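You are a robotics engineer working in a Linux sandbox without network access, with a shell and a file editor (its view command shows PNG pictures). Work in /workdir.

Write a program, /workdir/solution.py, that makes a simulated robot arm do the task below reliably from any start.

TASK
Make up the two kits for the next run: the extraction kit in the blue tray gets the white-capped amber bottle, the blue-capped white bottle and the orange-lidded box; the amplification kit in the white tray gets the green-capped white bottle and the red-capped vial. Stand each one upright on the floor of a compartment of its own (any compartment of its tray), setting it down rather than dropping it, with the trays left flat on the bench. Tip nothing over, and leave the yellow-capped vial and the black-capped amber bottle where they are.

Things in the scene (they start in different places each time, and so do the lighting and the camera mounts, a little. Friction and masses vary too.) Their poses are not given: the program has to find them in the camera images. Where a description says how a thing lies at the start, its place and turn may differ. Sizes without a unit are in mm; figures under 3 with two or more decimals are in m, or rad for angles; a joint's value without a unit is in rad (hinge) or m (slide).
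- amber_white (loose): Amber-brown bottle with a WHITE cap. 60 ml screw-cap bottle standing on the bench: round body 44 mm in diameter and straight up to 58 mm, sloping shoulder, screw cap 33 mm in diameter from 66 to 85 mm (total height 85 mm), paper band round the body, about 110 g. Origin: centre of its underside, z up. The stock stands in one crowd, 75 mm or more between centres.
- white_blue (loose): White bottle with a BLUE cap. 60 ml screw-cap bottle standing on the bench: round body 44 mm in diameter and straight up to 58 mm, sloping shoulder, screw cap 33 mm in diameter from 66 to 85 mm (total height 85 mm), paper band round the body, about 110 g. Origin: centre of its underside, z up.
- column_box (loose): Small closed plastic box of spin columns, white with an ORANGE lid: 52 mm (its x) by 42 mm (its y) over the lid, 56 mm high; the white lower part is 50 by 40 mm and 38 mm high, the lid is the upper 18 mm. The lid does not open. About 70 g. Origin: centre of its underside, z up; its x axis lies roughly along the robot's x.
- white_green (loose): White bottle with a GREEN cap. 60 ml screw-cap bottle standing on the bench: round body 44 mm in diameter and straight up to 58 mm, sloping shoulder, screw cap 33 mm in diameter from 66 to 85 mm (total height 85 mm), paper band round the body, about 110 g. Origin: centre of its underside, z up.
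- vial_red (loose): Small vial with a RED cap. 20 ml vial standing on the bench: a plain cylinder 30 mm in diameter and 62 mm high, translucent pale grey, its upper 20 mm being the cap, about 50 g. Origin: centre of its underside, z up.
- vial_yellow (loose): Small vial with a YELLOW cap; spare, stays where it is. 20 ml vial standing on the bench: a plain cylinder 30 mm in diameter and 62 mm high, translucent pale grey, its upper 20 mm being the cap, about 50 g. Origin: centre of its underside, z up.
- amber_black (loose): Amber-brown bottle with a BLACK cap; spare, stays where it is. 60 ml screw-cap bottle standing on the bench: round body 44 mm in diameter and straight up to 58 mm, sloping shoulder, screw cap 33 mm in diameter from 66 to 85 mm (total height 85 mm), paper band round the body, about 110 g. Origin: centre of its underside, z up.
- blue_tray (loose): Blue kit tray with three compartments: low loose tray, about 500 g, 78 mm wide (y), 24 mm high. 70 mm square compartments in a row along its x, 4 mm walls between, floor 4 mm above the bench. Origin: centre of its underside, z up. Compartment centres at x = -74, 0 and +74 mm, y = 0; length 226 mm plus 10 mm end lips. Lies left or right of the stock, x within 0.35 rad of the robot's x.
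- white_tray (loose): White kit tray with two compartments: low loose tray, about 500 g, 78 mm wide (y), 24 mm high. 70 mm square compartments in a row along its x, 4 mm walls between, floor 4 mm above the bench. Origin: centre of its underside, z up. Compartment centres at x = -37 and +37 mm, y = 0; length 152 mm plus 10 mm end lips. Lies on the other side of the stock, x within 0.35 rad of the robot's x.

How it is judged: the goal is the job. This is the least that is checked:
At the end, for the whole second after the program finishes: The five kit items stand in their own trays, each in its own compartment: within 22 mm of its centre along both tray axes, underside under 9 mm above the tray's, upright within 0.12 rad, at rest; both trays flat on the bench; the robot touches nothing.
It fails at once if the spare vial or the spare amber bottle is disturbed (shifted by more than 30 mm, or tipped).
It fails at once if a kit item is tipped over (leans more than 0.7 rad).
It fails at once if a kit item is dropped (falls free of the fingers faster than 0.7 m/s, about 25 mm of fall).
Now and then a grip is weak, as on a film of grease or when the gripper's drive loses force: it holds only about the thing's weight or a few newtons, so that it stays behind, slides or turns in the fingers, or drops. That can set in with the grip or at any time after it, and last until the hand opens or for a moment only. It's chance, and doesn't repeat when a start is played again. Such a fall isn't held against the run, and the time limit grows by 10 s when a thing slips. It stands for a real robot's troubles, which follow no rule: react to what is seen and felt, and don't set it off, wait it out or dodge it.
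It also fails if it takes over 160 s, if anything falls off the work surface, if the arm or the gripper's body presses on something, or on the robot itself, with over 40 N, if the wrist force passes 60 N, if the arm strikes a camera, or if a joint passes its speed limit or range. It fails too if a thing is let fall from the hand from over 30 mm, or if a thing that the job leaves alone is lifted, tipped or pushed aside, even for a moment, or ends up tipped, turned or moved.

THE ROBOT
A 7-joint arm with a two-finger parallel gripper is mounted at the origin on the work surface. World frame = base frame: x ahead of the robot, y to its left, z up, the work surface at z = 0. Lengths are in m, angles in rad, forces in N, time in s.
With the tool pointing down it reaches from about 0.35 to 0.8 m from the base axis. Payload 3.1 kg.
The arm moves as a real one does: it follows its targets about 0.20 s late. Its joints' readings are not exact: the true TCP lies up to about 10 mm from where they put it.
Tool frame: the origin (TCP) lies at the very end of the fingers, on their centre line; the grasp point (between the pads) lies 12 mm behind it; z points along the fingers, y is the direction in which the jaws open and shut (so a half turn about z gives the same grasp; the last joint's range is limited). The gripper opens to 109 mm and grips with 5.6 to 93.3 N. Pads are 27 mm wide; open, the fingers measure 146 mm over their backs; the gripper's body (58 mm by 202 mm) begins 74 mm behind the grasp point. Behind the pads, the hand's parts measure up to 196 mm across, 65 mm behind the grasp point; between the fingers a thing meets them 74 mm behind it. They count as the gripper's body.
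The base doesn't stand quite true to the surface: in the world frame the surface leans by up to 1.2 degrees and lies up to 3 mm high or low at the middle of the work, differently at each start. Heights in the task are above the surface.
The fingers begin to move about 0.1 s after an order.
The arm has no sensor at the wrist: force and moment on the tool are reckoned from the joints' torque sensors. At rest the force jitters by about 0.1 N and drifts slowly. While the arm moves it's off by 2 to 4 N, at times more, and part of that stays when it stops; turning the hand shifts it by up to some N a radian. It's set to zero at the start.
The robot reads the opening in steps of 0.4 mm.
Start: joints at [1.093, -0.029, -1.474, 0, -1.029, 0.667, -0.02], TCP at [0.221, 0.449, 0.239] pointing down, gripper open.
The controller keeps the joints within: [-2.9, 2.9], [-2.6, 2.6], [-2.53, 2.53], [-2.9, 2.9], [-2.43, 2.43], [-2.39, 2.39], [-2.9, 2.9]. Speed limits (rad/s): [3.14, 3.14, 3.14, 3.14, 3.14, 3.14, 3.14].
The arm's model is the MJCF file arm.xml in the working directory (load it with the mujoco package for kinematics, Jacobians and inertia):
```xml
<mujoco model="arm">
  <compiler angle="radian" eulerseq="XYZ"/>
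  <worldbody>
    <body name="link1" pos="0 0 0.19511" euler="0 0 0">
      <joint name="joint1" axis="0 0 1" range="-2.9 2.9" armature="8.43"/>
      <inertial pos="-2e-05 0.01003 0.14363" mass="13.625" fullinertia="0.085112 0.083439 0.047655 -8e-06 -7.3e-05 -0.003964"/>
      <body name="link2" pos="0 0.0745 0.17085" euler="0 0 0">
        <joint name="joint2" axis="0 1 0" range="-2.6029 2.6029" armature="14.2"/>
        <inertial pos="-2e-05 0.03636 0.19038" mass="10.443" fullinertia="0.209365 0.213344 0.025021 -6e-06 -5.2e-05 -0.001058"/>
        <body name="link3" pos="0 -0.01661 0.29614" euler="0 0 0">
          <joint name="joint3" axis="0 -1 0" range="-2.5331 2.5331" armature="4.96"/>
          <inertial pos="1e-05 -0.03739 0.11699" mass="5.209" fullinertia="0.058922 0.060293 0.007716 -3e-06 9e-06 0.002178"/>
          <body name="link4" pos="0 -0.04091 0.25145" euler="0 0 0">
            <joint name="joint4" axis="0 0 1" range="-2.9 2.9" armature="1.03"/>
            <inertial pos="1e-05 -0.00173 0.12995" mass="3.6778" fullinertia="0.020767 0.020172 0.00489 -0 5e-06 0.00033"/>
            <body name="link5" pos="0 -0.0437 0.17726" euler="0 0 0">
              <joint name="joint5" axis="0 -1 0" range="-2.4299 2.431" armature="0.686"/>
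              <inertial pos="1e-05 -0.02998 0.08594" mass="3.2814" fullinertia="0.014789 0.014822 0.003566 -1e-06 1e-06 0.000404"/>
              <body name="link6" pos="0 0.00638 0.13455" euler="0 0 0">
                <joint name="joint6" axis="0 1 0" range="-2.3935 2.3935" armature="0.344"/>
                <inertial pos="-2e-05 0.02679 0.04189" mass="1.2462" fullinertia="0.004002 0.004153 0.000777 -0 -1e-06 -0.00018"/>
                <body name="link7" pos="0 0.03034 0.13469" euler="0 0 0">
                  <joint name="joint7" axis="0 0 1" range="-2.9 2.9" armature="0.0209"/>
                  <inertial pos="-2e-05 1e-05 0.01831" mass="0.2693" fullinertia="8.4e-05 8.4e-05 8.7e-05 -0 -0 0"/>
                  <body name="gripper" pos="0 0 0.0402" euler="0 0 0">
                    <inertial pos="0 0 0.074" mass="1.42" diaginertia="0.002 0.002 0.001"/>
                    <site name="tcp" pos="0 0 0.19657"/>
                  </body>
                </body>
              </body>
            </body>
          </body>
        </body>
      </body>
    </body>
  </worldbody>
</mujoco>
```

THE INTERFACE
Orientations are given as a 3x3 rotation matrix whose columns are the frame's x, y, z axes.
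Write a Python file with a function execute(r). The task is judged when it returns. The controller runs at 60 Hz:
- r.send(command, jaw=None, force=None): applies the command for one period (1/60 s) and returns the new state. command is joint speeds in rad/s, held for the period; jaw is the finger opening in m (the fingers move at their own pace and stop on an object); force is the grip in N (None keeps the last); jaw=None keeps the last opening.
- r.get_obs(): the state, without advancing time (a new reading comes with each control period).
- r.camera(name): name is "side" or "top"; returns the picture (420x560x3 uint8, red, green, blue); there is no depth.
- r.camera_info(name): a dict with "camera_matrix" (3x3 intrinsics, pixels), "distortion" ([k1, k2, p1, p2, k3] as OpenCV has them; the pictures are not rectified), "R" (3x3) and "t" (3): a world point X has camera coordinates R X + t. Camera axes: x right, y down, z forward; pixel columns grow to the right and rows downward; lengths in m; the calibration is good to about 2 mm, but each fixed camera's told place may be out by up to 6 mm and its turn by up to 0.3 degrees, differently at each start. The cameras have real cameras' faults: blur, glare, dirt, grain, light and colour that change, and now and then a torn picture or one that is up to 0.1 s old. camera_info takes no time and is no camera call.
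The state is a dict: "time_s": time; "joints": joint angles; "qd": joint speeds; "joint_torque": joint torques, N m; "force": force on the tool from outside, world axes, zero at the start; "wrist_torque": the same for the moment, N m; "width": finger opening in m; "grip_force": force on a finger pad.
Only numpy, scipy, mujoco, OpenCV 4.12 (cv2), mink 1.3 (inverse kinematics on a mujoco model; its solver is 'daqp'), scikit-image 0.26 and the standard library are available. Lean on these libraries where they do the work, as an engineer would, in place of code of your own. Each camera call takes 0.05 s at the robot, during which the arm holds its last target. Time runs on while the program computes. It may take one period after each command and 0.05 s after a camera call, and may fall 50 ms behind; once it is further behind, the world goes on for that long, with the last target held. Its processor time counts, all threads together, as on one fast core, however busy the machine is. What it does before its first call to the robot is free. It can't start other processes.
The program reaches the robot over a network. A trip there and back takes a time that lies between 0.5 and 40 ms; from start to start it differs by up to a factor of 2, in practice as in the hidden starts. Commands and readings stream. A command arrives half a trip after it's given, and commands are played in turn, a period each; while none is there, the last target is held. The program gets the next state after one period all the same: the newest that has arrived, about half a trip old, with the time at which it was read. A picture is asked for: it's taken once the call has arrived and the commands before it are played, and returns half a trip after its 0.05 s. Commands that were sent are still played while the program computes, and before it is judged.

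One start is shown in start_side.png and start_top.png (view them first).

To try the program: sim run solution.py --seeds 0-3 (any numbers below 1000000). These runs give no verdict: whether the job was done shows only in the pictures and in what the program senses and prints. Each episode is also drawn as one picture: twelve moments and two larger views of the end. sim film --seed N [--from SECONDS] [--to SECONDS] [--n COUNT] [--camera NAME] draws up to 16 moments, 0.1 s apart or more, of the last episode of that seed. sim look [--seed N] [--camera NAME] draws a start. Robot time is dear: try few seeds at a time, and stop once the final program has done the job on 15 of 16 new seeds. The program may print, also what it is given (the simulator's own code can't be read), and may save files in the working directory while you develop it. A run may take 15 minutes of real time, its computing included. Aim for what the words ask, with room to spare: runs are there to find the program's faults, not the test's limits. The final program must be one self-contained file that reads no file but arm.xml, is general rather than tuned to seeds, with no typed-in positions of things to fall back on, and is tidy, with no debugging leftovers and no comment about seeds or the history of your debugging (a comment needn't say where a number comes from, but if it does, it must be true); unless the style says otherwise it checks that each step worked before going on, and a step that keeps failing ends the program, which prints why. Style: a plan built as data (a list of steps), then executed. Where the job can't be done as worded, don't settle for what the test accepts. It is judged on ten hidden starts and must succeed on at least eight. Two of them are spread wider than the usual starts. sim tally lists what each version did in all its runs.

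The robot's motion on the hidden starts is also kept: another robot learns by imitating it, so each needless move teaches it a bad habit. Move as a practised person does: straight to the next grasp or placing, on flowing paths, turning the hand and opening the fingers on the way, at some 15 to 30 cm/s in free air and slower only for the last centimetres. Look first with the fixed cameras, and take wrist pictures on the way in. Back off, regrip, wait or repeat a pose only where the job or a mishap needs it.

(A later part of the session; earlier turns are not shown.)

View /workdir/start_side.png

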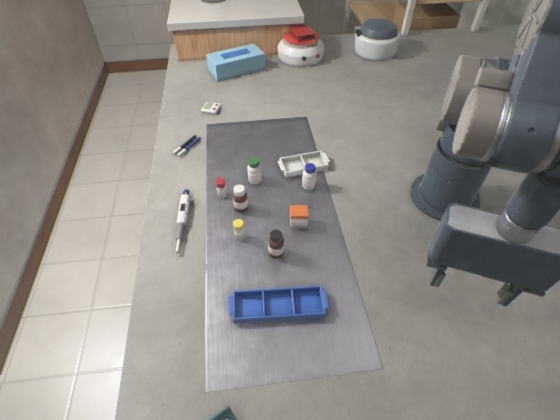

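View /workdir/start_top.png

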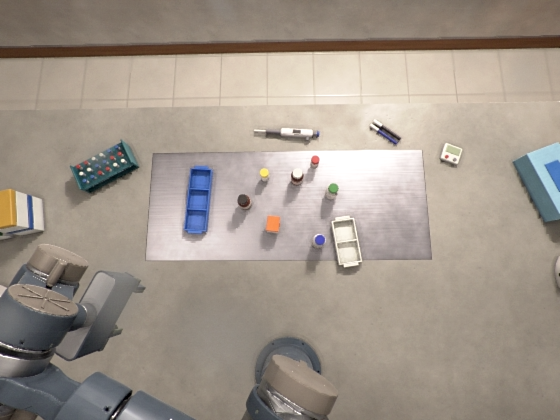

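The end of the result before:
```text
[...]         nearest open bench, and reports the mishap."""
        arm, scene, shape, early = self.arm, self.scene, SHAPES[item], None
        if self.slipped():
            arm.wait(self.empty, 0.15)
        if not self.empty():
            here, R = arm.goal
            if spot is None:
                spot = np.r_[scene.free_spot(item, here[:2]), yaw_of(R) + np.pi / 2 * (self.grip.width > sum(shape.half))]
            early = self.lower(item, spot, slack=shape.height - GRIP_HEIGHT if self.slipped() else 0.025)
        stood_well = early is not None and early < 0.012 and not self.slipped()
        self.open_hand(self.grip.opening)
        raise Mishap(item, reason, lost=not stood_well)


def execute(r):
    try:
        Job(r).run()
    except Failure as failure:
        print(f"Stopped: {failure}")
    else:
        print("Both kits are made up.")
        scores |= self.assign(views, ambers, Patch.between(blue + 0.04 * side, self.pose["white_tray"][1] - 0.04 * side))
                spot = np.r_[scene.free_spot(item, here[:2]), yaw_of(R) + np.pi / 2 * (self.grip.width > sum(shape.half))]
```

```bash
cd /workdir && sed -n 1,400p solution.py
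```

```bash
cd /workdir && sed -n 400,760p solution.py
```

```bash
cd /workdir && sed -n 760,1100p solution.py
```

```text
"""Makes up the two kits: finds the stock and the trays with the fixed cameras, plans the order of
the transfers as a list of steps, and executes it, checking each step by touch and by sight."""
import functools
import itertools
from collections import Counter, deque
from dataclasses import dataclass, field

import cv2
import mink
import mujoco
import numpy as np
from scipy.ndimage import gaussian_filter1d, map_coordinates
from scipy.optimize import least_squares
from scipy.spatial.transform import Rotation

cv2.setNumThreads(1)

KITS = {"blue_tray": ("amber_white", "white_blue", "column_box"),
        "white_tray": ("white_green", "vial_red")}
SPARES = ("vial_yellow", "amber_black")
TRAY_OF = {item: tray for tray, items in KITS.items() for item in items}
CAMERAS = ("top", "side")
UP = np.array([0.0, 0.0, 1.0])


class Failure(Exception):
    """The job cannot go on."""


def rot_z(yaw):
    c, s = np.cos(yaw), np.sin(yaw)
    return np.array([[c, -s, 0.0], [s, c, 0.0], [0.0, 0.0, 1.0]])


def wrap(angle, period=np.pi):
    return (angle + period / 2) % period - period / 2


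def local(pose, xy):
    """Points in the frame of a pose (x, y, yaw)."""
    return (xy - pose[:2]) @ rot_z(pose[2])[:2, :2]


# ---------------------------------------------------------------- shapes of the things

FLOOR, RIM = 0.004, 0.024      # heights of a tray's floor and walls


def ring(radius, z, n=20):
    a = np.arange(n) * 2 * np.pi / n
    return np.c_[radius * np.cos(a), radius * np.sin(a), np.full(n, z)]


def rect(x0, x1, y0, y1, z):
    return np.array([[x0, y0, z], [x1, y0, z], [x1, y1, z], [x0, y1, z]], float)


def turned(*slices):
    """Parts of a round thing from (label, z0, r0, z1, r1), bottom to top."""
    return [(label, np.vstack([ring(r0, z0), ring(r1, z1)]), None) for label, z0, r0, z1, r1 in slices]


def walls(label, x0, x1, y0, y1, z0, z1, facing=1):
    """The four upright faces of a box, numbered so that each has its own shade; facing=-1 for a hollow."""
    low, high = rect(x0, x1, y0, y1, z0), rect(x0, x1, y0, y1, z1)
    normals = facing * np.array([[0, -1, 0], [1, 0, 0], [0, 1, 0], [-1, 0, 0]], float)
    return [(f"{label} {i}", np.vstack([low[[i, i - 3]], high[[i, i - 3]]]), normals[i]) for i in range(4)]


@dataclass(eq=False)
class Shape:
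    parts: list          # (label, corners of a convex part, outward normal or None), in drawing order
    height: float
    half: tuple          # half the footprint along x and y
    round: bool = False
    cap: float = 0.0     # radius of the coloured top
    cells: tuple = ()    # x of a tray's compartments

    def __post_init__(self):
        self.labels = list(dict.fromkeys(label for label, _, _ in self.parts))
        self.corners = np.vstack([points for _, points, _ in self.parts])
        self.radius = self.half[0] if self.round else float(np.hypot(*self.half))

    def distance(self, pose, xy):
        """From points to the footprint."""
        if self.round:
            return np.linalg.norm(xy - pose[:2], axis=-1) - self.radius
        out = np.abs(local(pose, xy)) - self.half
        return np.linalg.norm(out.clip(0), axis=-1) + out.max(-1).clip(None, 0)


def tray_shape(*cells):
    end = cells[-1] + 0.039
    parts = [("floor", rect(c - 0.035, c + 0.035, -0.035, 0.035, FLOOR), None) for c in cells]
    for c in cells:
        parts += walls("inner", c - 0.035, c + 0.035, -0.035, 0.035, FLOOR, RIM, -1)
    parts += walls("outer", -end, end, -0.039, 0.039, 0.0, RIM)
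    for s in (-1, 1):
        parts.append(("rim", rect(-end, end, s * 0.035, s * 0.039, RIM), None))
        parts.append(("rim", rect(s * end, s * (end + 0.010), -0.025, 0.025, RIM), None))
    for x in np.r_[cells, cells[-1] + 0.074] - 0.037:
        parts.append(("rim", rect(x - 0.002, x + 0.002, -0.039, 0.039, RIM), None))
    return Shape(parts, RIM, (end + 0.010, 0.039), cells=cells)


BOTTLE = Shape(turned(("body", 0, 0.022, 0.012, 0.022), ("band", 0.012, 0.022, 0.042, 0.022),
                      ("body", 0.042, 0.022, 0.058, 0.022), ("body shoulder", 0.058, 0.022, 0.066, 0.015),
                      ("cap", 0.066, 0.0165, 0.085, 0.0165), ("cap top", 0.085, 0.0165, 0.085, 0.0165)),
               0.085, (0.022, 0.022), round=True, cap=0.0165)
VIAL = Shape(turned(("body", 0, 0.015, 0.042, 0.015), ("cap", 0.042, 0.015, 0.062, 0.015),
                    ("cap top", 0.062, 0.015, 0.062, 0.015)),
             0.062, (0.015, 0.015), round=True, cap=0.015)
BOX = Shape(walls("body", -0.025, 0.025, -0.020, 0.020, 0, 0.038)
            + walls("cap", -0.026, 0.026, -0.021, 0.021, 0.038, 0.056)
            + [("cap top", rect(-0.026, 0.026, -0.021, 0.021, 0.056), None)],
            0.056, (0.026, 0.021), cap=0.025)
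SHAPES = {"amber_white": BOTTLE, "amber_black": BOTTLE, "white_blue": BOTTLE, "white_green": BOTTLE,
          "column_box": BOX, "vial_red": VIAL, "vial_yellow": VIAL,
          "blue_tray": tray_shape(-0.074, 0.0, 0.074), "white_tray": tray_shape(-0.037, 0.037)}

WHITE, AMBER = (210, 210, 210), (85, 45, 35)
BACKDROPS = ((145, 145, 145), (290, 290, 290))   # the mat, dull and glaring
PAINT = {"amber_white": dict(body=AMBER, band=WHITE, cap=WHITE),
         "amber_black": dict(body=AMBER, band=WHITE, cap=(50, 50, 50)),
         "white_blue": dict(body=WHITE, band=WHITE, cap=(55, 55, 175)),
         "white_green": dict(body=WHITE, band=WHITE, cap=(55, 135, 60)),
         "column_box": dict(body=WHITE, cap=(230, 125, 70)),
         "vial_red": dict(body=WHITE, cap=(205, 55, 55)),
         "vial_yellow": dict(body=WHITE, cap=(225, 195, 70)),
         "blue_tray": dict(rim=(65, 115, 210), floor=(55, 105, 200), inner=(35, 70, 150), outer=(40, 80, 165)),
         "white_tray": dict(rim=(225, 225, 225), floor=WHITE, inner=(160, 160, 160), outer=(175, 175, 175))}
# Hue and its tolerance, in degrees.
HUES = {"white_blue": (238, 16), "white_green": (125, 35), "column_box": (23, 13), "vial_red": (358, 12),
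        "vial_yellow": (52, 15), "blue_tray": (218, 20)}


# ---------------------------------------------------------------- pictures

GRID = 0.003                   # step of the search over the bench
WORK = np.array([0.55, 0.0])   # middle of the arm's reach
SPAN = 0.55                    # how far to each side of it things are looked for
FINE = 4                       # subsamples per pixel, each way, in rendering
OPPONENT = np.array([[0.33, 0.33, 0.33], [1.0, -1.0, 0.0], [0.5, 0.5, -1.0]], np.float32)


@dataclass
class Bench:
    """The work surface, a slightly leaning plane."""
    height: float = 0.0
    slope: np.ndarray = field(default_factory=lambda: np.zeros(2))

    def level(self, xy):
        return self.height + (xy - WORK) @ self.slope

    def frame(self, yaw):
        a, b = self.slope
        return np.array([[1, 0, -a], [0, 1, -b], [a, b, 1]]) @ rot_z(yaw)

    def at(self, pose, z=0.0):
        """The point z above the bench at a pose's place."""
        return np.r_[pose[:2] - z * self.slope, self.level(pose[:2]) + z]


class Patch:
    """A grid of places on the bench, turned by yaw about its middle."""

    def __init__(self, middle, half, yaw=0.0):
        steps = [np.arange(-int(h / GRID), int(h / GRID) + 1) * GRID for h in half]
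        self.axes = rot_z(yaw)[:2, :2]
        self.xy = middle + np.stack(np.meshgrid(*steps), -1) @ self.axes.T

    @classmethod
    def between(cls, y0, y1):
        """The strip of the arm's reach between two values of y."""
        return cls(np.array([WORK[0], (y0 + y1) / 2]), (0.27, abs(y1 - y0) / 2))

    def best(self, score):
        i = np.unravel_index(np.argmax(score), score.shape)
        return self.xy[i], float(score[i])


class Camera:
    def __init__(self, info):
        self.K, self.R, self.t = (np.array(info[k], float) for k in ("camera_matrix", "R", "t"))
        self.told = (self.R, self.t)
        self.maps = cv2.initUndistortRectifyMap(self.K, np.array(info["distortion"]), None, self.K,
                                                (560, 420), cv2.CV_32FC1)

    def correct(self, error):
        """Applies a small turn and shift to the told calibration."""
        turn = cv2.Rodrigues(error[:3])[0]
        self.R, self.t = turn @ self.told[0], turn @ self.told[1] + error[3:]

    @property
    def centre(self):
        return -self.R.T @ self.t

    def project(self, points):
        p = (points @ self.R.T + self.t) @ self.K.T
        return p[..., :2] / p[..., 2:]

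    def window(self, points, margin):
        uv = self.project(points)
        return (*np.floor(uv.min(0) - margin).astype(int), *np.ceil(uv.max(0) + margin + 1).astype(int))

    def outside(self, hulls):
        """Mask of the pixels that none of the convex bodies cover."""
        mask = np.ones(self.maps[0].shape, np.uint8)
        mask[[0, -1]] = mask[:, [0, -1]] = 0
        for points in hulls:
            cv2.fillConvexPoly(mask, cv2.convexHull(self.project(points).round().astype(np.int32)), 0)
        return mask

    def sees(self, points, mask):
        """The share of the points that show in the open part of a mask."""
        return map_coordinates(mask, self.project(points).T[::-1], output=float, order=0).mean()

    def render(self, shape, origin, R, window):
        """Share of each pixel of the window that each label covers; the last layer is the background."""
        u0, v0, u1, v1 = window
        canvas = np.full(((v1 - v0) * FINE, (u1 - u0) * FINE), len(shape.labels), np.uint8)
        eye = R.T @ (self.centre - origin)
        uv = (self.project(shape.corners @ R.T + origin) - [u0 - 0.5, v0 - 0.5]) * FINE - 0.5
        uv, first = (uv * 16).round().astype(np.int32), 0
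        for label, points, normal in shape.parts:
            if normal is None or normal @ (eye - points[0]) > 0:
                outline = cv2.convexHull(uv[first:first + len(points)])
                cv2.fillConvexPoly(canvas, outline, shape.labels.index(label), cv2.LINE_8, 4)
            first += len(points)
        layers = [cv2.resize(cv2.compare(canvas, k, cv2.CMP_EQ), (u1 - u0, v1 - v0), interpolation=cv2.INTER_AREA)
                  for k in range(len(shape.labels) + 1)]
        return cv2.GaussianBlur(np.dstack(layers).astype(np.float32) / 255, (0, 0), 0.7)


def crop(image, window):
    u0, v0, u1, v1 = window
    return image[np.arange(v0, v1).clip(0, image.shape[0] - 1)[:, None], np.arange(u0, u1).clip(0, image.shape[1] - 1)]


def fine_lines(grey):
    """Thin bright and dark lines, with their strength evened out so that glare does not outweigh them."""
    detail = cv2.GaussianBlur(grey, (0, 0), 0.5) - cv2.GaussianBlur(grey, (0, 0), 1.3)
    return detail / np.sqrt(cv2.GaussianBlur(detail * detail, (0, 0), 2.5) + 4)


class View:
    """An undistorted picture, with the pixels that the arm covers marked."""

    def __init__(self, camera, frames, arm_hulls):
        self.camera = camera
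        self.image = cv2.remap(np.mean(frames, 0, dtype=np.float32), *camera.maps, cv2.INTER_CUBIC)
        self.channels = cv2.transform(self.image, OPPONENT)
        self.grey = self.channels[..., 0].copy()
        self.clear = camera.outside(arm_hulls)
        self.lines = fine_lines(self.grey) * self.clear
        self._hsv = None

    def tint(self, name):
        """How strongly each pixel shows a hue, once the cast of the grey surroundings is taken out."""
        if self._hsv is None:
            small = cv2.resize(self.image, None, fx=0.25, fy=0.25, interpolation=cv2.INTER_AREA)
            cast = small / (small.mean(2, keepdims=True) + 1) * 128
            cast = cv2.medianBlur(cast.clip(0, 255).astype(np.uint8), 21).astype(np.float32) / 128
            image = cv2.GaussianBlur(self.image, (0, 0), 0.8) / cv2.resize(cast + 0.01, self.grey.shape[::-1])
            self._hsv = cv2.split(cv2.cvtColor(image.clip(0), cv2.COLOR_RGB2HSV))
        hue, saturation, value = self._hsv
        centre, tolerance = HUES[name]
        off = np.abs(hue - centre)
        off = np.minimum(off, 360 - off) / tolerance
        return saturation * value / (value + 40) * np.exp(-0.5 * off * off) * self.clear

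    def plan(self, image, patch, z, bench):
        """The image as it falls on a patch held z above the bench."""
        steps = np.vstack([patch.axes, bench.slope @ patch.axes]) * GRID
        corner = self.camera.R @ bench.at(patch.xy[0, 0], z) + self.camera.t
        H = self.camera.K @ np.c_[self.camera.R @ steps, corner]
        return cv2.warpPerspective(image, H, patch.xy.shape[1::-1], flags=cv2.INTER_LINEAR | cv2.WARP_INVERSE_MAP,
                                   borderMode=cv2.BORDER_REPLICATE)


# ---------------------------------------------------------------- finding things in pictures

def ring_mean(image, r0, r1):
    n = int(r1 / GRID) + 1
    d = np.hypot(*np.mgrid[-n:n + 1, -n:n + 1]) * GRID
    kernel = ((d >= r0) & (d <= r1)).astype(np.float32)
    return cv2.filter2D(image, -1, kernel / kernel.sum())


def cap_score(views, name, patch, bench):
    """How much each place looks like a coloured cap standing there: best where the cameras agree."""
    shape, maps = SHAPES[name], []
    for view in views:
        tint = view.plan(view.tint(name), patch, shape.height - 0.005, bench)
        score = ring_mean(tint, 0, shape.cap * 0.9) - ring_mean(tint, shape.cap + 0.006, shape.cap + 0.015)
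        maps.append(cv2.GaussianBlur(cv2.dilate(score.clip(0), np.ones((3, 3))), (0, 0), 1.0))
    return np.sqrt(maps[0] * maps[1]) + 0.15 * (maps[0] + maps[1])


def ladder_score(lines, cells):
    """How much each place looks like the middle of the ladder that a tray's bright rims make."""
    bars, span = [], int(0.058 / GRID) | 1
    lengthwise = [(c, s * 0.037) for c in cells for s in (-1, 1)]
    across = [(x - 0.037, 0) for x in (*cells, cells[-1] + 0.074)]
    for axis, offsets in enumerate((lengthwise, across)):
        ridge = cv2.dilate(cv2.blur(lines, (1, span) if axis else (span, 1)), np.ones((3, 3)))
        bars += [np.roll(ridge, (-round(y / GRID), -round(x / GRID)), (0, 1)) for x, y in offsets]
    return np.mean(bars, 0) + 0.5 * np.min(bars, 0)


def tray_candidates(views, name, y_range, bench):
    """Rough poses of a tray that lies within a range of y, one for each turn, the likeliest first."""
    cells = SHAPES[name].cells
    size = np.array([int(len(cells) * 0.074 / GRID) | 1, int(0.070 / GRID) | 1])
    middle, half = np.array([WORK[0], np.mean(y_range)]), np.array([0.28, np.ptp(y_range) / 2])
    images = [view.tint(name) if name in HUES else view.lines for view in views]
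    found = []
    for yaw in np.linspace(-0.6, 0.6, 9 if name in HUES else 17):
        patch = Patch(middle, np.abs(rot_z(yaw)[:2, :2]) @ half + [0.06, 0.03], yaw)
        plans = [view.plan(image, patch, RIM, bench) for view, image in zip(views, images)]
        if name in HUES:
            score = cv2.blur(sum(plans), size) - cv2.blur(sum(plans), size + 14)
        else:
            score = sum(ladder_score(plan, cells) for plan in plans)
        off = np.abs(patch.xy - middle)
        xy, best = patch.best(np.where((off[..., 0] < half[0]) & (off[..., 1] < half[1]), score, -np.inf))
        found.append((best, *xy, yaw))
    return np.array(sorted(found, reverse=True))[:, 1:]


def correlate(views, name, places, yaw, bench, z=0.0, backdrops=BACKDROPS):
    """Correlation with the painted model, averaged over the views, at places that lie close together."""
    shape, middle = SHAPES[name], places.mean(0)
    stress = np.array([0.4 if name in HUES else 1.0, 1.0, 1.0], np.float32)   # colour is surer than brightness
    paint = [PAINT[name][label.split()[0]] for label in shape.labels]
    paints = [np.array(paint + [backdrop], np.float32) @ OPPONENT.T * stress for backdrop in backdrops]
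    origin, R, mid = bench.at(middle, z), bench.frame(yaw), bench.at(middle, z + 0.7 * shape.height)
    shifts, score = places - middle, 0
    for view in views:
        camera = view.camera
        window = camera.window(shape.corners @ R.T + origin, 1)
        flow = camera.project(mid + np.c_[shifts, shifts @ bench.slope]) - camera.project(mid)
        pad = int(np.abs(flow).max()) + 2
        around = np.add(window, [-pad, -pad, pad, pad])
        layers = camera.render(shape, origin, R, window)
        if name == "white_tray":   # only its thin rims and shaded walls stand out from the mat
            seen, models = crop(view.lines, around), [fine_lines(layers @ paints[0][:, 0])]
        else:
            seen, models = crop(view.channels, around) * stress, [layers @ p for p in paints]
        response = np.max([cv2.matchTemplate(seen, model, cv2.TM_CCOEFF_NORMED) for model in models], 0)
        score = score + map_coordinates(response, flow.T[::-1] + pad, order=2, mode="nearest") / len(views)
    return score


def model_score(views, name, patch, bench):
    """Correlation over a whole patch, tile by tile because the perspective changes across it."""
    score, tile = np.zeros(patch.xy.shape[:2]), 40
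    for i, j in itertools.product(*(range(0, n, tile) for n in score.shape)):
        part = np.s_[i:i + tile, j:j + tile]
        score[part].flat = correlate(views, name, patch.xy[part].reshape(-1, 2), 0.0, bench)
    return score


def match(views, name, pose, bench, z=0.0, reach=0.015, turns=(0.0,), backdrops=BACKDROPS):
    """The best correlation near a pose, and the pose that gives it."""
    places = pose[:2] + np.mgrid[-reach:reach:21j, -reach:reach:21j].reshape(2, -1).T
    scores = np.array([correlate(views, name, places, pose[2] + turn, bench, z, backdrops) for turn in turns])
    k, i = np.unravel_index(scores.argmax(), scores.shape)
    return scores[k, i], np.r_[places[i], pose[2] + turns[k]]


def refine(view, shape, pose, bench, z, clear):
    """Gauss-Newton fit of a rendered model to one view, with the colours of its parts left free.
    Returns the pose and the share of the picture's variation that the model explains."""
    pose, camera = pose.copy(), view.camera
    window = camera.window(shape.corners @ bench.frame(pose[2]).T + bench.at(pose, z), 6)
    seen, clear = crop(view.channels, window), crop(clear, window)
    ramps = np.dstack(np.meshgrid(np.linspace(-1, 1, seen.shape[1]), np.linspace(-1, 1, seen.shape[0])))
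    mid = bench.at(pose, z + 0.8 * shape.height)
    flow = (camera.project(mid + 1e-3 * np.eye(3)[:2]) - camera.project(mid)) / 1e-3

    def draw(turn=0.0):
        return camera.render(shape, bench.at(pose, z), bench.frame(pose[2] + turn), window)

    for _ in range(5):
        layers = draw()
        mask = (cv2.dilate((layers[..., -1] < 0.5).astype(np.uint8), np.ones((7, 7))) & clear) > 0
        if mask.sum() < 60:
            return pose, 0.0
        A, b = np.dstack([layers, ramps * layers[..., -1:]])[mask], seen[mask]
        solve = np.linalg.solve(A.T @ A + 1e-3 * np.eye(A.shape[1]), A.T)
        colours = solve @ b
        rest = b - A @ colours
        dv, du = np.gradient(layers @ colours[:-2], axis=(0, 1))
        slopes = [-(du * f[0] + dv * f[1])[mask] for f in flow]
        if not shape.round:
            step = 0.001 / shape.radius
            slopes.append((draw(step) - draw(-step))[mask] @ colours[:-2] / (2 * step))
        size = (rest ** 2).sum(1)
        weight = 1 / np.sqrt(1 + size / (4 * size.mean() + 1e-6))[:, None]
```

```text
        weight = 1 / np.sqrt(1 + size / (4 * size.mean() + 1e-6))[:, None]
        J = np.array([((s - A @ (solve @ s)) * weight).ravel() for s in slopes]).T
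        move = np.linalg.lstsq(J, (rest * weight).ravel(), rcond=None)[0]
        length = np.linalg.norm(move * [1, 1, shape.radius][:len(move)])
        pose[:len(move)] += move * min(1.3, 0.003 / max(length, 1e-9))
        if length < 0.0003:
            break
    return pose, 1 - size.mean() / (b.var(0).sum() + 1e-6)


# ---------------------------------------------------------------- the scene

@dataclass
class Sighting:
    """Where one camera saw the point at some height over a pose."""
    camera: Camera
    pixel: np.ndarray
    sigma: float
    pose: np.ndarray
    height: float


class Scene:
    """Poses (x, y, yaw) of all things, fitted together with the bench plane and the cameras' errors."""

    # Expected size of the bench's height and slope, and of each camera's turn and shift.
    PRIOR = np.r_[0.002, 0.010, 0.010, np.tile([0.002] * 3 + [0.0025] * 3, 2)]
    SEEN, CLEARLY_SEEN = 0.56, 0.72   # correlations with the painted model

    def __init__(self, cameras):
        self.cameras, self.bench = cameras, Bench()
        self.errors = np.zeros(len(self.PRIOR))
        self.pose, self.sightings = {}, []
        self.first_views = {}   # by camera; they show the trays empty

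    def cell(self, tray, index):
        pose = self.pose[tray]
        return np.r_[pose[:2] + rot_z(pose[2])[:2, 0] * SHAPES[tray].cells[index], pose[2]]

    def cell_at(self, xy):
        """The (tray, index) of the compartment that a place lies in, or None."""
        for tray in self.pose:
            for index in range(len(SHAPES[tray].cells)):
                if np.abs(local(self.cell(tray, index), xy[:2])).max() < 0.022:
                    return tray, index
        return None

    def base(self, name, pose=None):
        """Height of a thing's underside above the bench."""
        pose = self.pose[name] if pose is None else pose
        return FLOOR if name not in KITS and self.cell_at(pose) else 0.0

    def packed(self, item):
        return (self.cell_at(self.pose[item]) or (None,))[0] == TRAY_OF[item]

    def hull(self, name):
        pose = self.pose[name]
        return SHAPES[name].corners @ self.bench.frame(pose[2]).T + self.bench.at(pose, self.base(name))

    def neighbours(self, item):
        return [(SHAPES[n], p) for n, p in self.pose.items() if n != item and n not in KITS]

    def measure(self, views, name):
        """Refines a thing's pose in each view and keeps the sightings for the next adjustment."""
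        shape, pose, z = SHAPES[name], self.pose[name].copy(), self.base(name)
        fits = []
        for view in views:
            camera = view.camera
            depth = {n: np.linalg.norm(p[:2] - camera.centre[:2]) for n, p in self.pose.items()}
            before = [self.hull(n) for n in self.pose
                      if n != name and n not in KITS and (name in KITS or depth[n] < depth[name])]
            if name == "white_tray":
                score, fit = match([view], name, pose, self.bench, z, 0.005, (-0.02, 0.0, 0.02))
                quality = np.sqrt(max(score, 0))
            else:
                start = match([view], name, pose, self.bench, z, 0.005)[1]
                fit, quality = refine(view, shape, start, self.bench, z, view.clear & camera.outside(before))
            if quality > 0.3:
                height = z + 0.8 * shape.height
                pixel = camera.project(self.bench.at(fit, height))
                self.sightings.append(Sighting(camera, pixel, 0.2 / quality ** 2, pose, height))
                fits.append((fit, quality ** 4))
        if fits:
            pose[:] = np.average([fit for fit, _ in fits], 0, [weight for _, weight in fits])
            self.pose[name] = pose

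    def adjust(self):
        """Robust least squares over all sightings so far."""
        poses = list({id(s.pose): s.pose for s in self.sightings}.values())
        slot, n = {id(p): i for i, p in enumerate(poses)}, len(self.errors)
        tables = [np.reshape([(slot[id(s.pose)], s.height, s.sigma, *s.pixel)
                              for s in self.sightings if s.camera is camera], (-1, 5)) for camera in self.cameras]

        def residuals(v):
            self.errors, self.bench.height, self.bench.slope = v[:n], v[0], v[1:3]
            out = [v[:n] / self.PRIOR]
            for camera, error, table in zip(self.cameras, v[3:n].reshape(-1, 6), tables):
                camera.correct(error)
                xy, heights = v[n:].reshape(-1, 2)[table[:, 0].astype(int)], table[:, 1]
                points = np.column_stack([xy - heights[:, None] * v[1:3], self.bench.level(xy) + heights])
                out.append(((camera.project(points) - table[:, 3:]) / table[:, 2:3]).ravel())
            return np.concatenate(out)

        start = np.r_[self.errors, np.ravel([p[:2] for p in poses])]
        v = least_squares(residuals, start, loss="soft_l1", f_scale=2.0, x_scale=0.003, ftol=1e-3, max_nfev=12).x
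        residuals(v)
        for pose, xy in zip(poses, v[n:].reshape(-1, 2)):
            pose[:2] = xy

    def candidates(self, views, name, patch, count):
        """The likeliest places for an item, away from the other items known, as (correlation, pose)."""
        score = (cap_score if name in HUES else model_score)(views, name, patch, self.bench)
        for other, pose in self.pose.items():
            if other != name and (other not in KITS or name not in self.pose):   # trays are empty at the start
                score[SHAPES[other].distance(pose, patch.xy) < 0.008] = 0
        found, top = [], score.max()
        while len(found) < count and score.max() >= 0.3 * top:
            xy = patch.best(score)[0]
            score[np.linalg.norm(patch.xy - xy, axis=-1) < 0.045] = 0
            found.append(self.match_item(views, name, np.r_[xy, 0.0]))
        return found

    def assign(self, views, names, patch):
        """Gives each of some items a place of its own, the best ones taken together; returns their scores."""
        def merit(choice):
            clashes = sum(np.linalg.norm(a[1][:2] - b[1][:2]) < 0.05 for a, b in itertools.combinations(choice, 2))
            return sum(score for score, _ in choice) - clashes

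        best = max(itertools.product(*(self.candidates(views, name, patch, 3) for name in names)), key=merit)
        self.pose.update({name: pose for name, (_, pose) in zip(names, best)})
        return {name: score for name, (score, _) in zip(names, best)}

    def match_item(self, views, name, pose, reach=0.015):
        turns = (0.0,) if SHAPES[name].round else np.arange(-6, 6) * np.pi / 12
        cell = self.cell_at(pose)
        floors = [np.add(PAINT[cell[0]]["floor"], backdrop) / 2 for backdrop in BACKDROPS] if cell else []
        return match(views, name, pose, self.bench, self.base(name, pose), reach, turns, [*BACKDROPS, *floors])

    def match_tray(self, views, name, pose):
        return match(views, name, pose, self.bench, turns=(-0.06, -0.03, 0.0, 0.03, 0.06))

    def find_tray(self, views, name, y_range):
        """Checks the likeliest places for a tray against its model; returns the best score."""
        places = []
        for pose in tray_candidates(views, name, y_range, self.bench)[:6]:
            if all(np.linalg.norm(pose[:2] - other[:2]) > 0.012 for other in places):
                places.append(pose)
        pose = max(places, key=lambda p: match(views, name, p, self.bench)[0])
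        score, self.pose[name] = self.match_tray(views, name, pose)
        return score

    def survey(self, views):
        """Finds everything at the start; returns the names of the things that were not seen well."""
        self.first_views = {view.camera: view for view in views}
        # The coloured things come first: they line the cameras up for those that are harder to see.
        scores = {"blue_tray": self.find_tray(views, "blue_tray", (-SPAN, SPAN))}
        blue = self.pose["blue_tray"][1]
        side = np.sign(blue)
        coloured = ("column_box", "white_green", "white_blue", "vial_yellow", "vial_red")
        scores |= self.assign(views, coloured, Patch.between(blue + 0.06 * side, -0.4 * side))
        for name in scores:
            self.measure(views, name)
        self.adjust()

        stock = np.mean([self.pose[name][1] for name in coloured])
        scores["white_tray"] = self.find_tray(views, "white_tray", (stock - 0.08 * side, -SPAN * side))
        ambers = ("amber_white", "amber_black")
        scores |= self.assign(views, ambers, Patch.between(blue + 0.04 * side, self.pose["white_tray"][1] - 0.04 * side))
        for name in ("white_tray", *ambers):
            self.measure(views, name)
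        self.adjust()
        return [name for name, score in scores.items() if score < (0.2 if name in KITS else 0.4)]

    def showing(self, views, name):
        return [view for view in views if view.camera.sees(self.hull(name), view.clear) > 0.7]

    def confirm(self, views, name, least=SEEN):
        """Whether an item is seen standing where it is believed to be; if so its pose is brought up to date."""
        found = [self.match_item([view], name, self.pose[name], 0.02) for view in self.showing(views, name)]
        score, pose = max(found, key=lambda f: f[0], default=(0.0, None))
        if score > least:
            self.pose[name] = pose
        return score > least

    def has_arrived(self, views, item):
        """Whether an item's compartment shows it: plainly, or at least better than when it was empty."""
        for view in self.showing(views, item):
            empty = self.match_item([self.first_views[view.camera]], item, self.pose[item], 0.02)[0]
            if self.confirm([view], item, np.clip(empty + 0.1, 0.35, self.SEEN)):
                return self.packed(item)
        return False

    def search(self, views, name):
        """Looks over the whole bench for a standing item."""
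        score, pose = max(self.candidates(views, name, Patch.between(-SPAN, SPAN), 6), key=lambda f: f[0])
        if score > self.SEEN:
            self.pose[name] = pose
        return score > self.SEEN

    def free_spot(self, item, near):
        """The place on the open bench, with room for an item and the fingers, that is nearest to a given one."""
        patch = Patch(WORK - [0.05, 0], (0.18, 0.4))
        room = np.min([SHAPES[n].distance(p, patch.xy) for n, p in self.pose.items() if n != item], 0)
        lack = (SHAPES[item].radius + 0.025 - room).clip(0)
        return patch.best(-np.linalg.norm(patch.xy - near, axis=-1) - 20 * lack)[0]


# ---------------------------------------------------------------- the arm

MODEL = mujoco.MjModel.from_xml_path("arm.xml")
DT = 1 / 60
START = np.array([1.093, -0.029, -1.474, 0.0, -1.029, 0.667, -0.02])   # the controller's first target
COMPLIANCE = np.array([0.7, 0.7, 1.2, 2.5, 3.5, 3.5, 3.5]) * 1e-4     # rad per N m of sag that the readings miss
DOWN = np.diag([1.0, -1.0, -1.0])
BALL = np.array([p / np.linalg.norm(p) for p in itertools.product((-1, 0, 1), repeat=3) if any(p)])


class Arm:
    """Streams tool poses to the robot and keeps its latest state."""

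    def __init__(self, robot):
        self.robot, self.state = robot, robot.get_obs()
        self.data = mujoco.MjData(MODEL)
        self.command = START.copy()
        self.target = mink.Configuration(MODEL, START - self.sag(START))
        self.tool = mink.FrameTask("tcp", "site", 1.0, 0.5)
        self.posture = mink.PostureTask(MODEL, 0.003 * np.array([0, 1, 1, 3, 1, 1, 0]), gain=0.1)
        self.posture.set_target(START)
        self.limits = [mink.ConfigurationLimit(MODEL, min_distance_from_limits=0.05),
                       mink.VelocityLimit(MODEL, {MODEL.joint(i).name: 2.4 for i in range(7)})]
        self.jaw, self.force = self.state["width"], GRIP_FORCE
        self.lift = deque([0.0], maxlen=24)   # recent upward force on the tool

    def sag(self, joints):
        self.data.qpos[:] = joints
        mujoco.mj_forward(MODEL, self.data)
        return COMPLIANCE * self.data.qfrc_bias

    def frame(self, joints):
        self.data.qpos[:] = joints
        mujoco.mj_kinematics(MODEL, self.data)
        site = self.data.site("tcp")
        return site.xpos.copy(), site.xmat.reshape(3, 3).copy()

    @property
    def joints(self):
        return self.state["joints"] - self.sag(self.state["joints"])

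    @property
    def tcp(self):
        return self.frame(self.joints)[0]

    @property
    def goal(self):
        """Position and orientation that the tool was last sent to."""
        return self.frame(self.target.q)

    def hulls(self, joints):
        """Convex bodies that cover the arm, to tell what it hides from a camera."""
        tcp, R = self.frame(joints)
        hand = [np.vstack([rect(-x, x, -y, y, z0), rect(-x, x, -y, y, z1)]) @ R.T + tcp
                for x, y, z0, z1 in ((0.018, 0.075, 0, -0.08), (0.033, 0.105, -0.08, -0.2), (0.04, 0.04, -0.2, -0.33))]
        links, across = self.data.xpos[2:7], self.data.xmat[6].reshape(3, 3)[:, 1]
        rods = [*zip(links, links[1:]), (links[-1] - 0.07 * across, links[-1] + 0.08 * across)]
        return hand + [np.vstack([a + 0.08 * BALL, b + 0.08 * BALL]) for a, b in rods]

    def solve(self, configuration, position, R, dt):
        self.tool.set_target(mink.SE3.from_rotation_and_translation(mink.SO3.from_matrix(R), position))
        speed = mink.solve_ik(configuration, [self.tool, self.posture], dt, "daqp", 1e-6, limits=self.limits)
        configuration.integrate_inplace(speed, dt)

    def foresee(self, poses):
        """Yields the joints at each of a row of tool poses, without moving."""
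        configuration = mink.Configuration(MODEL, self.target.q)
        for position, R in poses:
            for _ in range(3):
                self.solve(configuration, position, R, 0.2)
            yield configuration.q

    def send(self, position=None, R=None):
        """One control period towards a tool pose, or standing still."""
        if position is not None:
            self.solve(self.target, position, R, DT)
        command = self.target.q + self.sag(self.target.q)
        self.state = self.robot.send((command - self.command) / DT, jaw=self.jaw, force=self.force)
        self.command = command
        self.lift.append(self.state["force"][2])

    def wait(self, until, limit):
        for _ in range(round(limit / DT)):
            if until():
                return True
            self.send()
        return until()

    def settle(self, within):
        goal = self.goal[0]
        return self.wait(lambda: np.linalg.norm(self.tcp - goal) < within, 1.0)

    @property
    def push(self):
        """By how much the upward force on the tool has just jumped."""
        return self.lift[-1] - np.median(self.lift)

    def follow(self, poses, stop=lambda: False):
        """Plays a trajectory; returns False if the stop condition broke it off."""
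        for position, R in poses:
            self.send(position, R)
            if stop():
                return False
        return True

    def ease(self):
        """Ends a descent by taking the target back to where the lagging arm is, so that it stops pressing."""
        (goal, R), tcp = self.goal, self.tcp
        if goal[2] < tcp[2]:
            self.follow([((goal + tcp) / 2, R), (tcp, R)])


# ---------------------------------------------------------------- grips and paths

GRIP_FORCE = 20.0
TOUCH_FORCE = 7.5      # above what the arm's own braking adds to the force reading
EMPTY = 0.022          # fingers closer than this hold nothing
GRIP_HEIGHT = 0.033    # of the fingertips over an item's underside; keeps them above the trays' walls
JAW_GAP = 0.011        # between each open finger and the item
FINGER = (0.015, 0.019)   # half a finger's width, and its thickness
SPEED, ACCELERATION, TURN_SPEED = 0.28, 0.9, 1.5
TOUCH_SPEED = 0.025
TOUCH_ZONE = 0.007     # how far a surface may be above or below where it is expected
YAW_RANGE = 2.2        # of the last joint, each way
SAME_PLACE = 0.006
HIGH = 0.15            # from this height the empty hand is in free air


@dataclass
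class Grip:
    yaw: float
    width: float       # of the item between the pads
    room: float        # between the open fingers and the nearest other item

    @property
    def opening(self):
        """Narrower in a tight place, so that the fingers have as much room outside as inside."""
        return self.width + 2 * np.clip((JAW_GAP + self.room) / 2, 0.005, JAW_GAP)

    @property
    def risk(self):
        """The tightness of the grip, as a length of path that is worth going to avoid it."""
        return 4000 * max(0.0, 0.016 - self.room) ** 2 + 2 * max(0.0, self.width - 0.044)


def footprint(opening):
    """Points over the fingers and the space between them, in the tool's plane."""
    reach = opening / 2 + FINGER[1]
    return np.mgrid[-FINGER[0]:FINGER[0]:3j, -reach:reach:7j].reshape(2, -1).T


def spread(points, xy, yaws):
    """Tool-plane points laid out on the bench for each place and yaw."""
    c, s = np.cos(yaws)[:, None], np.sin(yaws)[:, None]
```

```text
    c, s = np.cos(yaws)[:, None], np.sin(yaws)[:, None]
    x, y = points.T
    return np.stack([c * x - s * y, s * x + c * y], -1) + np.reshape(xy, (-1, 1, 2))


def grips(shape, pose, neighbours, width=None):
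    """The ways to have the fingers on an item at a pose; width is given once the item is held."""
    if shape.round:
        yaws = np.arange(36) * np.pi / 36
        widths = np.full(36, 2 * shape.radius)
    else:
        yaws = pose[2] + np.array([0, np.pi / 2])
        widths = np.full(2, width) if width else 2 * np.array(shape.half[::-1])
    rooms = np.full(len(yaws), np.inf)
    for size in set(widths):
        points = spread(footprint(size + 2 * JAW_GAP), pose[:2], yaws[widths == size])
        for other, at in neighbours:
            rooms[widths == size] = np.minimum(rooms[widths == size], other.distance(at, points).min(1))
    return [Grip(*values) for values in zip(yaws, widths, rooms)]


def yaw_of(R):
    """The tool's yaw, counted so that it runs without a jump over the range that the arm uses."""
    return np.arctan2(-R[1, 0], -R[0, 0]) + np.pi


def best_grip(options, xy, yaw_now):
    """The roomiest grip that needs little turning, with its yaw well inside the last joint's range."""
    neutral = np.pi + np.arctan2(xy[1], xy[0])
    turned_ways = [Grip(yaw, g.width, g.room) for g in options for yaw in g.yaw + np.pi * np.arange(-1, 4)
                   if abs(yaw - neutral) < YAW_RANGE and abs(yaw - np.pi) < 2.6]
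    return min(turned_ways, key=lambda g: g.risk + 0.03 * abs(g.yaw - yaw_now))


def arch(scene, start, end, yaws, opening, item=None, hang=None, rise=0.0):
    """The lowest path from start to end that leaves and arrives vertically and clears everything.
    If item is in the hand, hang is how far it reaches below the fingertips. Returns rows of x, y, z, yaw."""
    t = np.linspace(0, 1, 81)
    along = t ** 3 * (10 - 15 * t + 6 * t * t)
    xy = start[:2] + along[:, None] * (end - start)[:2]
    yaw = yaws[0] + along * (yaws[1] - yaws[0])
    length = np.linalg.norm((end - start)[:2]) + 0.05 * abs(yaws[1] - yaws[0])
    if length < SAME_PLACE:
        return np.linspace(np.r_[start, yaws[0]], np.r_[end, yaws[1]], 40)

    fingers = spread(footprint(opening), xy, yaw)
    ceiling = np.full(len(t), start[2] + rise) * (along * length < 0.01)
    for name, pose in scene.pose.items():
        if name == item:
            continue
        shape = SHAPES[name]
        top = scene.bench.level(pose[:2]) + scene.base(name) + shape.height + 0.012
        ceiling = np.maximum(ceiling, top * (shape.distance(pose, fingers).min(1) < 0.014))
        if item:
            ceiling = np.maximum(ceiling, (top + hang) * (shape.distance(pose, xy) < SHAPES[item].radius + 0.014))
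    ceiling[np.minimum(along, 1 - along) * length < 0.003] = 0

    # A quintic Bezier curve between two vertical pieces, whose lengths are chosen as short as will do.
    takes_off = start[2] - scene.bench.level(start[:2]) < GRIP_HEIGHT + RIM
    bulge = takes_off * (1 - along - (1 - t) ** 5) + (end[2] < HIGH) * (along - t ** 5)
    bulge *= np.clip(0.2 * length, 0.015, 0.035)
    lifts = np.arange(0, 0.25, 0.005)
    a, b = start[2] + lifts[:, None, None], end[2] + lifts[None, :, None]
    heights = a + (b - a) * along + bulge
    cost = (a + b + 0.5 * np.abs(a - b))[..., 0] + 100 * (ceiling - heights).clip(0).max(-1)
    z = heights[np.unravel_index(np.argmin(cost), cost.shape)]
    return np.vstack([np.r_[start, yaws[0]], np.c_[xy, z, yaw], np.r_[end, yaws[1]]])


def trajectory(path, bench, limits=()):
    """Tool poses, one for each period, along rows of x, y, z, yaw. Each limit is a distance from the
    path's end and the speed allowed within it."""
    scale = np.array([1, 1, 1, SPEED / TURN_SPEED])
    knots = np.r_[0, np.cumsum(np.linalg.norm(np.diff(path, axis=0) * scale, axis=1) + 1e-9)]
    s = np.linspace(0, knots[-1], max(8, int(knots[-1] / 0.001)))
    step = s[1]
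    points = np.column_stack([np.interp(s, knots, column) for column in path.T])
    tangent = np.gradient(gaussian_filter1d(points[:, :3], 3, axis=0, mode="nearest"), step, axis=0)
    bend = np.linalg.norm(np.gradient(tangent, step, axis=0), axis=1)
    speed = np.minimum(SPEED, np.sqrt(1.3 * ACCELERATION / (bend + 1e-6)))
    for distance, most in limits:
        speed = np.where(s > s[-1] - distance, np.minimum(speed, most), speed)
    speed[[0, -1]] = 0
    gain = 2 * ACCELERATION * s
    squared = np.minimum.accumulate(speed ** 2 - gain) + gain
    squared = np.minimum.accumulate((squared + gain)[::-1])[::-1] - gain
    speed = np.sqrt(squared.clip(0))
    times = np.r_[0, np.cumsum(2 * step / (speed[1:] + speed[:-1]))]
    ticks = np.arange(DT, times[-1] + DT, DT)
    rows = np.column_stack([np.interp(ticks, times, column) for column in points.T])
    return [(row[:3], bench.frame(row[3]) @ DOWN) for row in rows]


# ---------------------------------------------------------------- the plan

@dataclass(frozen=True)
class Step:
    action: str          # "pick", "place" or "inspect"
    item: str = None
    cell: tuple = None   # (tray, index of the compartment)


def make_plan(scene, hand):
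    """The steps that remain: the order and the compartments that give short paths and roomy grips."""
    todo = frozenset(item for item in TRAY_OF if not scene.packed(item))
    fixed = [n for n in scene.pose if n not in KITS and n not in todo]
    cells = {(tray, i): scene.cell(tray, i) for tray in KITS for i in range(len(SHAPES[tray].cells))}
    taken = {scene.cell_at(scene.pose[n]) for n in fixed}

    def pose(item, cell):
        return cells[cell] if cell else scene.pose[item]

    @functools.cache
    def apart(a, b):
        return np.linalg.norm(pose(*a)[:2] - pose(*b)[:2])

    @functools.cache
    def risk(site, near):
        return min(g.risk for g in grips(SHAPES[site[0]], pose(*site), [(SHAPES[o[0]], pose(*o)) for o in near]))

    @functools.cache
    def in_the_way(source, site, other):
        a, b, p = (pose(*s)[:2] for s in (source, site, other))
        nearest = a + (b - a) * np.clip((p - a) @ (b - a) / ((b - a) @ (b - a) + 1e-9), 0, 1)
        return np.linalg.norm(p - nearest) < SHAPES[source[0]].radius + SHAPES[other[0]].radius + 0.014

    @functools.cache
    def rest(last, placed):
        """Least cost and order of the transfers still to make; a site is (item, cell or None)."""
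        left = todo - {item for item, _ in placed}
        standing = [(n, None) for n in (*fixed, *left)] + list(placed)
        busy = taken | {cell for _, cell in placed} | {scene.cell_at(scene.pose[n]) for n in left}
        options = []
        for item in sorted(left):
            source = (item, None)
            others = [o for o in standing if o != source]
            reach = apart(last, source) if last else np.linalg.norm(hand - pose(*source)[:2])
            for cell in cells:
                if cell[0] != TRAY_OF[item] or cell in busy:
                    continue
                site = (item, cell)
                cost = reach + apart(source, site) + 0.12 * any(in_the_way(source, site, o) for o in others)
                cost += sum(risk(s, frozenset(o for o in others if apart(s, o) < 0.11)) for s in (source, site))
                later, order = rest(site, placed | {site})
                options.append((cost + later, (site, *order)))
        return min(options, default=(np.inf if left else 0.0, ()))

    cost, order = rest(None, frozenset())
    if np.isinf(cost):
        raise Failure("there is no free compartment for an item")
    steps = [step for item, cell in order for step in (Step("pick", item), Step("place", item, cell))]
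    return steps + [Step("inspect")]


# ---------------------------------------------------------------- doing the steps

class Mishap(Exception):
    """A step went wrong, and the hand is empty again; lost tells that things must be looked for."""

    def __init__(self, item, what, lost=True):
        super().__init__(f"{item}: {what}")
        self.item, self.lost = item, lost


class Job:
    ATTEMPTS = 4   # for one item

    def __init__(self, robot):
        self.robot, self.arm = robot, Arm(robot)
        self.scene = Scene([Camera(robot.camera_info(name)) for name in CAMERAS])
        self.grip = None    # on the item in the hand
        self.mishaps = Counter()

    def run(self):
        self.survey()
        plan = make_plan(self.scene, self.arm.tcp[:2])
        while plan:
            step = plan.pop(0)
            try:
                getattr(self, step.action)(step)
            except Mishap as mishap:
                print(f"{step.action} went wrong, {mishap}")
                self.mishaps[mishap.item] += 1
                if self.mishaps[mishap.item] >= self.ATTEMPTS:
                    raise Failure(f"{step.action} keeps failing, {mishap}") from None
                if mishap.lost:
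                    self.look_for(mishap.item, thorough=self.mishaps[mishap.item] > 1)
                plan = make_plan(self.scene, self.arm.tcp[:2])

    # Looking

    def look(self, frames):
        hulls = self.arm.hulls(self.arm.joints)
        return [View(camera, [self.robot.camera(name) for _ in range(frames)], hulls)
                for name, camera in zip(CAMERAS, self.scene.cameras)]

    def survey(self):
        for frames in (2, 4, 8):
            self.scene = Scene([Camera(self.robot.camera_info(name)) for name in CAMERAS])
            unseen = self.scene.survey(self.look(frames))
            if not unseen:
                return
        raise Failure(f"cannot find {', '.join(unseen)} in the pictures")

    def stand_aside(self, names=None):
        """Moves the hand up and off to the side; given names, only until a camera shows each of them."""
        arm, scene = self.arm, self.scene
        start, R = arm.goal
        aside, yaw = np.array([0.22, np.copysign(0.45, start[1]), 0.22]), yaw_of(R)
        neutral = np.pi + np.arctan2(aside[1], aside[0])
        yaws = np.linspace(yaw, np.clip(yaw, neutral - YAW_RANGE, neutral + YAW_RANGE), 9)
        stops = np.linspace(np.r_[start[:2], max(start[2], HIGH)], aside, 9)
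        postures = arm.foresee(zip(stops, (scene.bench.frame(y) @ DOWN for y in yaws)))
        for stop, end_yaw, joints in zip(stops, yaws, postures):
            masks = [(camera, camera.outside(arm.hulls(joints))) for camera in scene.cameras]
            if names and all(any(c.sees(scene.hull(name), mask) > 0.95 for c, mask in masks) for name in names):
                break
        if np.linalg.norm(stop - start) > SAME_PLACE:
            arm.follow(trajectory(arch(scene, start, stop, (yaw, end_yaw), arm.jaw), scene.bench))
        arm.settle(0.004)

    def look_for(self, item, thorough):
        """Finds a lost item again: where it was last, or else anywhere, with whatever it may have pushed."""
        scene = self.scene
        if not thorough:
            self.stand_aside([item])
            if scene.confirm(self.look(2), item, scene.CLEARLY_SEEN):
                return
        self.stand_aside()
        views = self.look(3)
        for name in (item, *(n for n in scene.pose if n != item)):
            if name not in KITS:
                found = scene.confirm(views, name) or (name != item and not scene.showing(views, name))
                if not found and not scene.search(views, name) and name in TRAY_OF:
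                    raise Failure(f"{name} is not seen standing anywhere")
            scene.measure(scene.showing(views, name), name)

    def inspect(self, _):
        scene = self.scene
        self.stand_aside(TRAY_OF)
        views = self.look(1)
        for item in TRAY_OF:
            if not scene.has_arrived(views, item):
                raise Mishap(item, "it is not seen standing in its compartment")

    # Handling

    def open_hand(self, opening):
        arm = self.arm
        arm.jaw = opening
        arm.send()
        if not arm.wait(lambda: arm.state["width"] > opening - 0.008, 1.5):
            raise Failure("the gripper does not open")

    def pick(self, step):
        arm, scene, item = self.arm, self.scene, step.item
        shape, pose = SHAPES[item], scene.pose[item]
        start, R = arm.goal
        grip = best_grip(grips(shape, pose, scene.neighbours(item)), pose, yaw_of(R))
        end = scene.bench.at(pose, scene.base(item) + GRIP_HEIGHT)
        path = arch(scene, start, end, (yaw_of(R), grip.yaw), max(grip.opening, min(arm.jaw, 0.075)))
        speed = 0.06 if self.mishaps[item] else 0.15   # once the fingers are down to the item's top
        poses = trajectory(path, scene.bench, [(shape.height - GRIP_HEIGHT + 0.005, speed)])
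        turn = len(poses) // 3
        arm.follow(poses[:turn])
        arm.jaw = grip.opening
        if not arm.follow(poses[turn:], lambda: arm.push > TOUCH_FORCE):
            arm.ease()
            raise Mishap(item, "the fingers met something on the way down")
        arm.settle(0.005)

        arm.jaw, widths = 0.0, deque(maxlen=5)

        def closed():
            widths.append(arm.state["width"])
            return len(widths) == 5 and np.ptp(widths) < 0.0005 and widths[-1] < grip.opening - 0.004

        arm.wait(closed, 1.5)
        if abs(arm.state["width"] - grip.width) > 0.004:
            self.open_hand(grip.opening)
            raise Mishap(item, f"the fingers closed to {widths[-1] * 1000:.0f} mm")
        if not arm.wait(lambda: not self.weak(), 0.2):
            self.open_hand(grip.opening)
            raise Mishap(item, "the grip is weak", lost=False)
        self.grip = Grip(grip.yaw, arm.state["width"], grip.room)

    def weak(self):
        return self.arm.state["grip_force"] < 0.8 * GRIP_FORCE

    def slipped(self):
        return abs(self.arm.state["width"] - self.grip.width) > 0.003

    def empty(self):
        return self.arm.state["width"] < EMPTY

    def lower(self, item, pose, slack=0.0, rise=0.0, trouble=lambda: False):
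        """Carries the held item to a pose and lowers it until it touches. It may have slid down in the
        fingers by up to slack. Returns how much sooner than expected it touched, or None if it was lost,
        or if trouble arose before it was over its place."""
        arm, scene, shape, width = self.arm, self.scene, SHAPES[item], self.grip.width
        start, R = arm.goal
        grip = best_grip(grips(shape, pose, scene.neighbours(item), width), pose, yaw_of(R))
        self.grip = Grip(grip.yaw, width, grip.room)
        down = scene.bench.at(pose, scene.base(item, pose) + GRIP_HEIGHT)
        zone = 0.0 if pose is scene.pose[item] else TOUCH_ZONE   # where it was picked, the height is known
        above = down + (slack + zone) * UP
        if np.linalg.norm((start - down)[:2]) < SAME_PLACE:
            above[2] = min(above[2], start[2])
        path = arch(scene, start, above, (yaw_of(R), grip.yaw), width, item, GRIP_HEIGHT + slack, rise)
        path = np.vstack([path, np.r_[down - zone * UP, grip.yaw]])
        limits = [(zone + slack + RIM, 0.08), (2 * zone + slack, 0.035 if self.slipped() else 0.05),
                  (2 * zone, TOUCH_SPEED)]

        def arrived():
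            return np.linalg.norm((arm.tcp - down)[:2]) < 0.008

        def touched():
            return arm.push > TOUCH_FORCE

        def stop():
            return self.empty() or (touched() if arrived() else trouble())

        if arm.follow(trajectory(path, scene.bench, limits), stop):
            arm.wait(stop, 0.2)
        if self.empty():
            arm.ease()
        if self.empty() or not arrived():
            return None
        early = arm.tcp[2] - down[2]
        arm.ease()
        if early > TOUCH_ZONE and not arm.wait(touched, 0.05):   # a jolt, not a support: never let go in the air
            return self.lower(item, pose, max(slack, early), trouble=trouble)
        scene.pose[item] = np.r_[pose[:2], grip.yaw + np.pi / 2 * (width > sum(shape.half))]
        return early

    def place(self, step):
        arm, scene, item = self.arm, self.scene, step.item
        source, cell = scene.pose[item], scene.cell(*step.cell)

        def near(pose, distance=SAME_PLACE):
            return np.linalg.norm(arm.goal[0][:2] - pose[:2]) < distance
```

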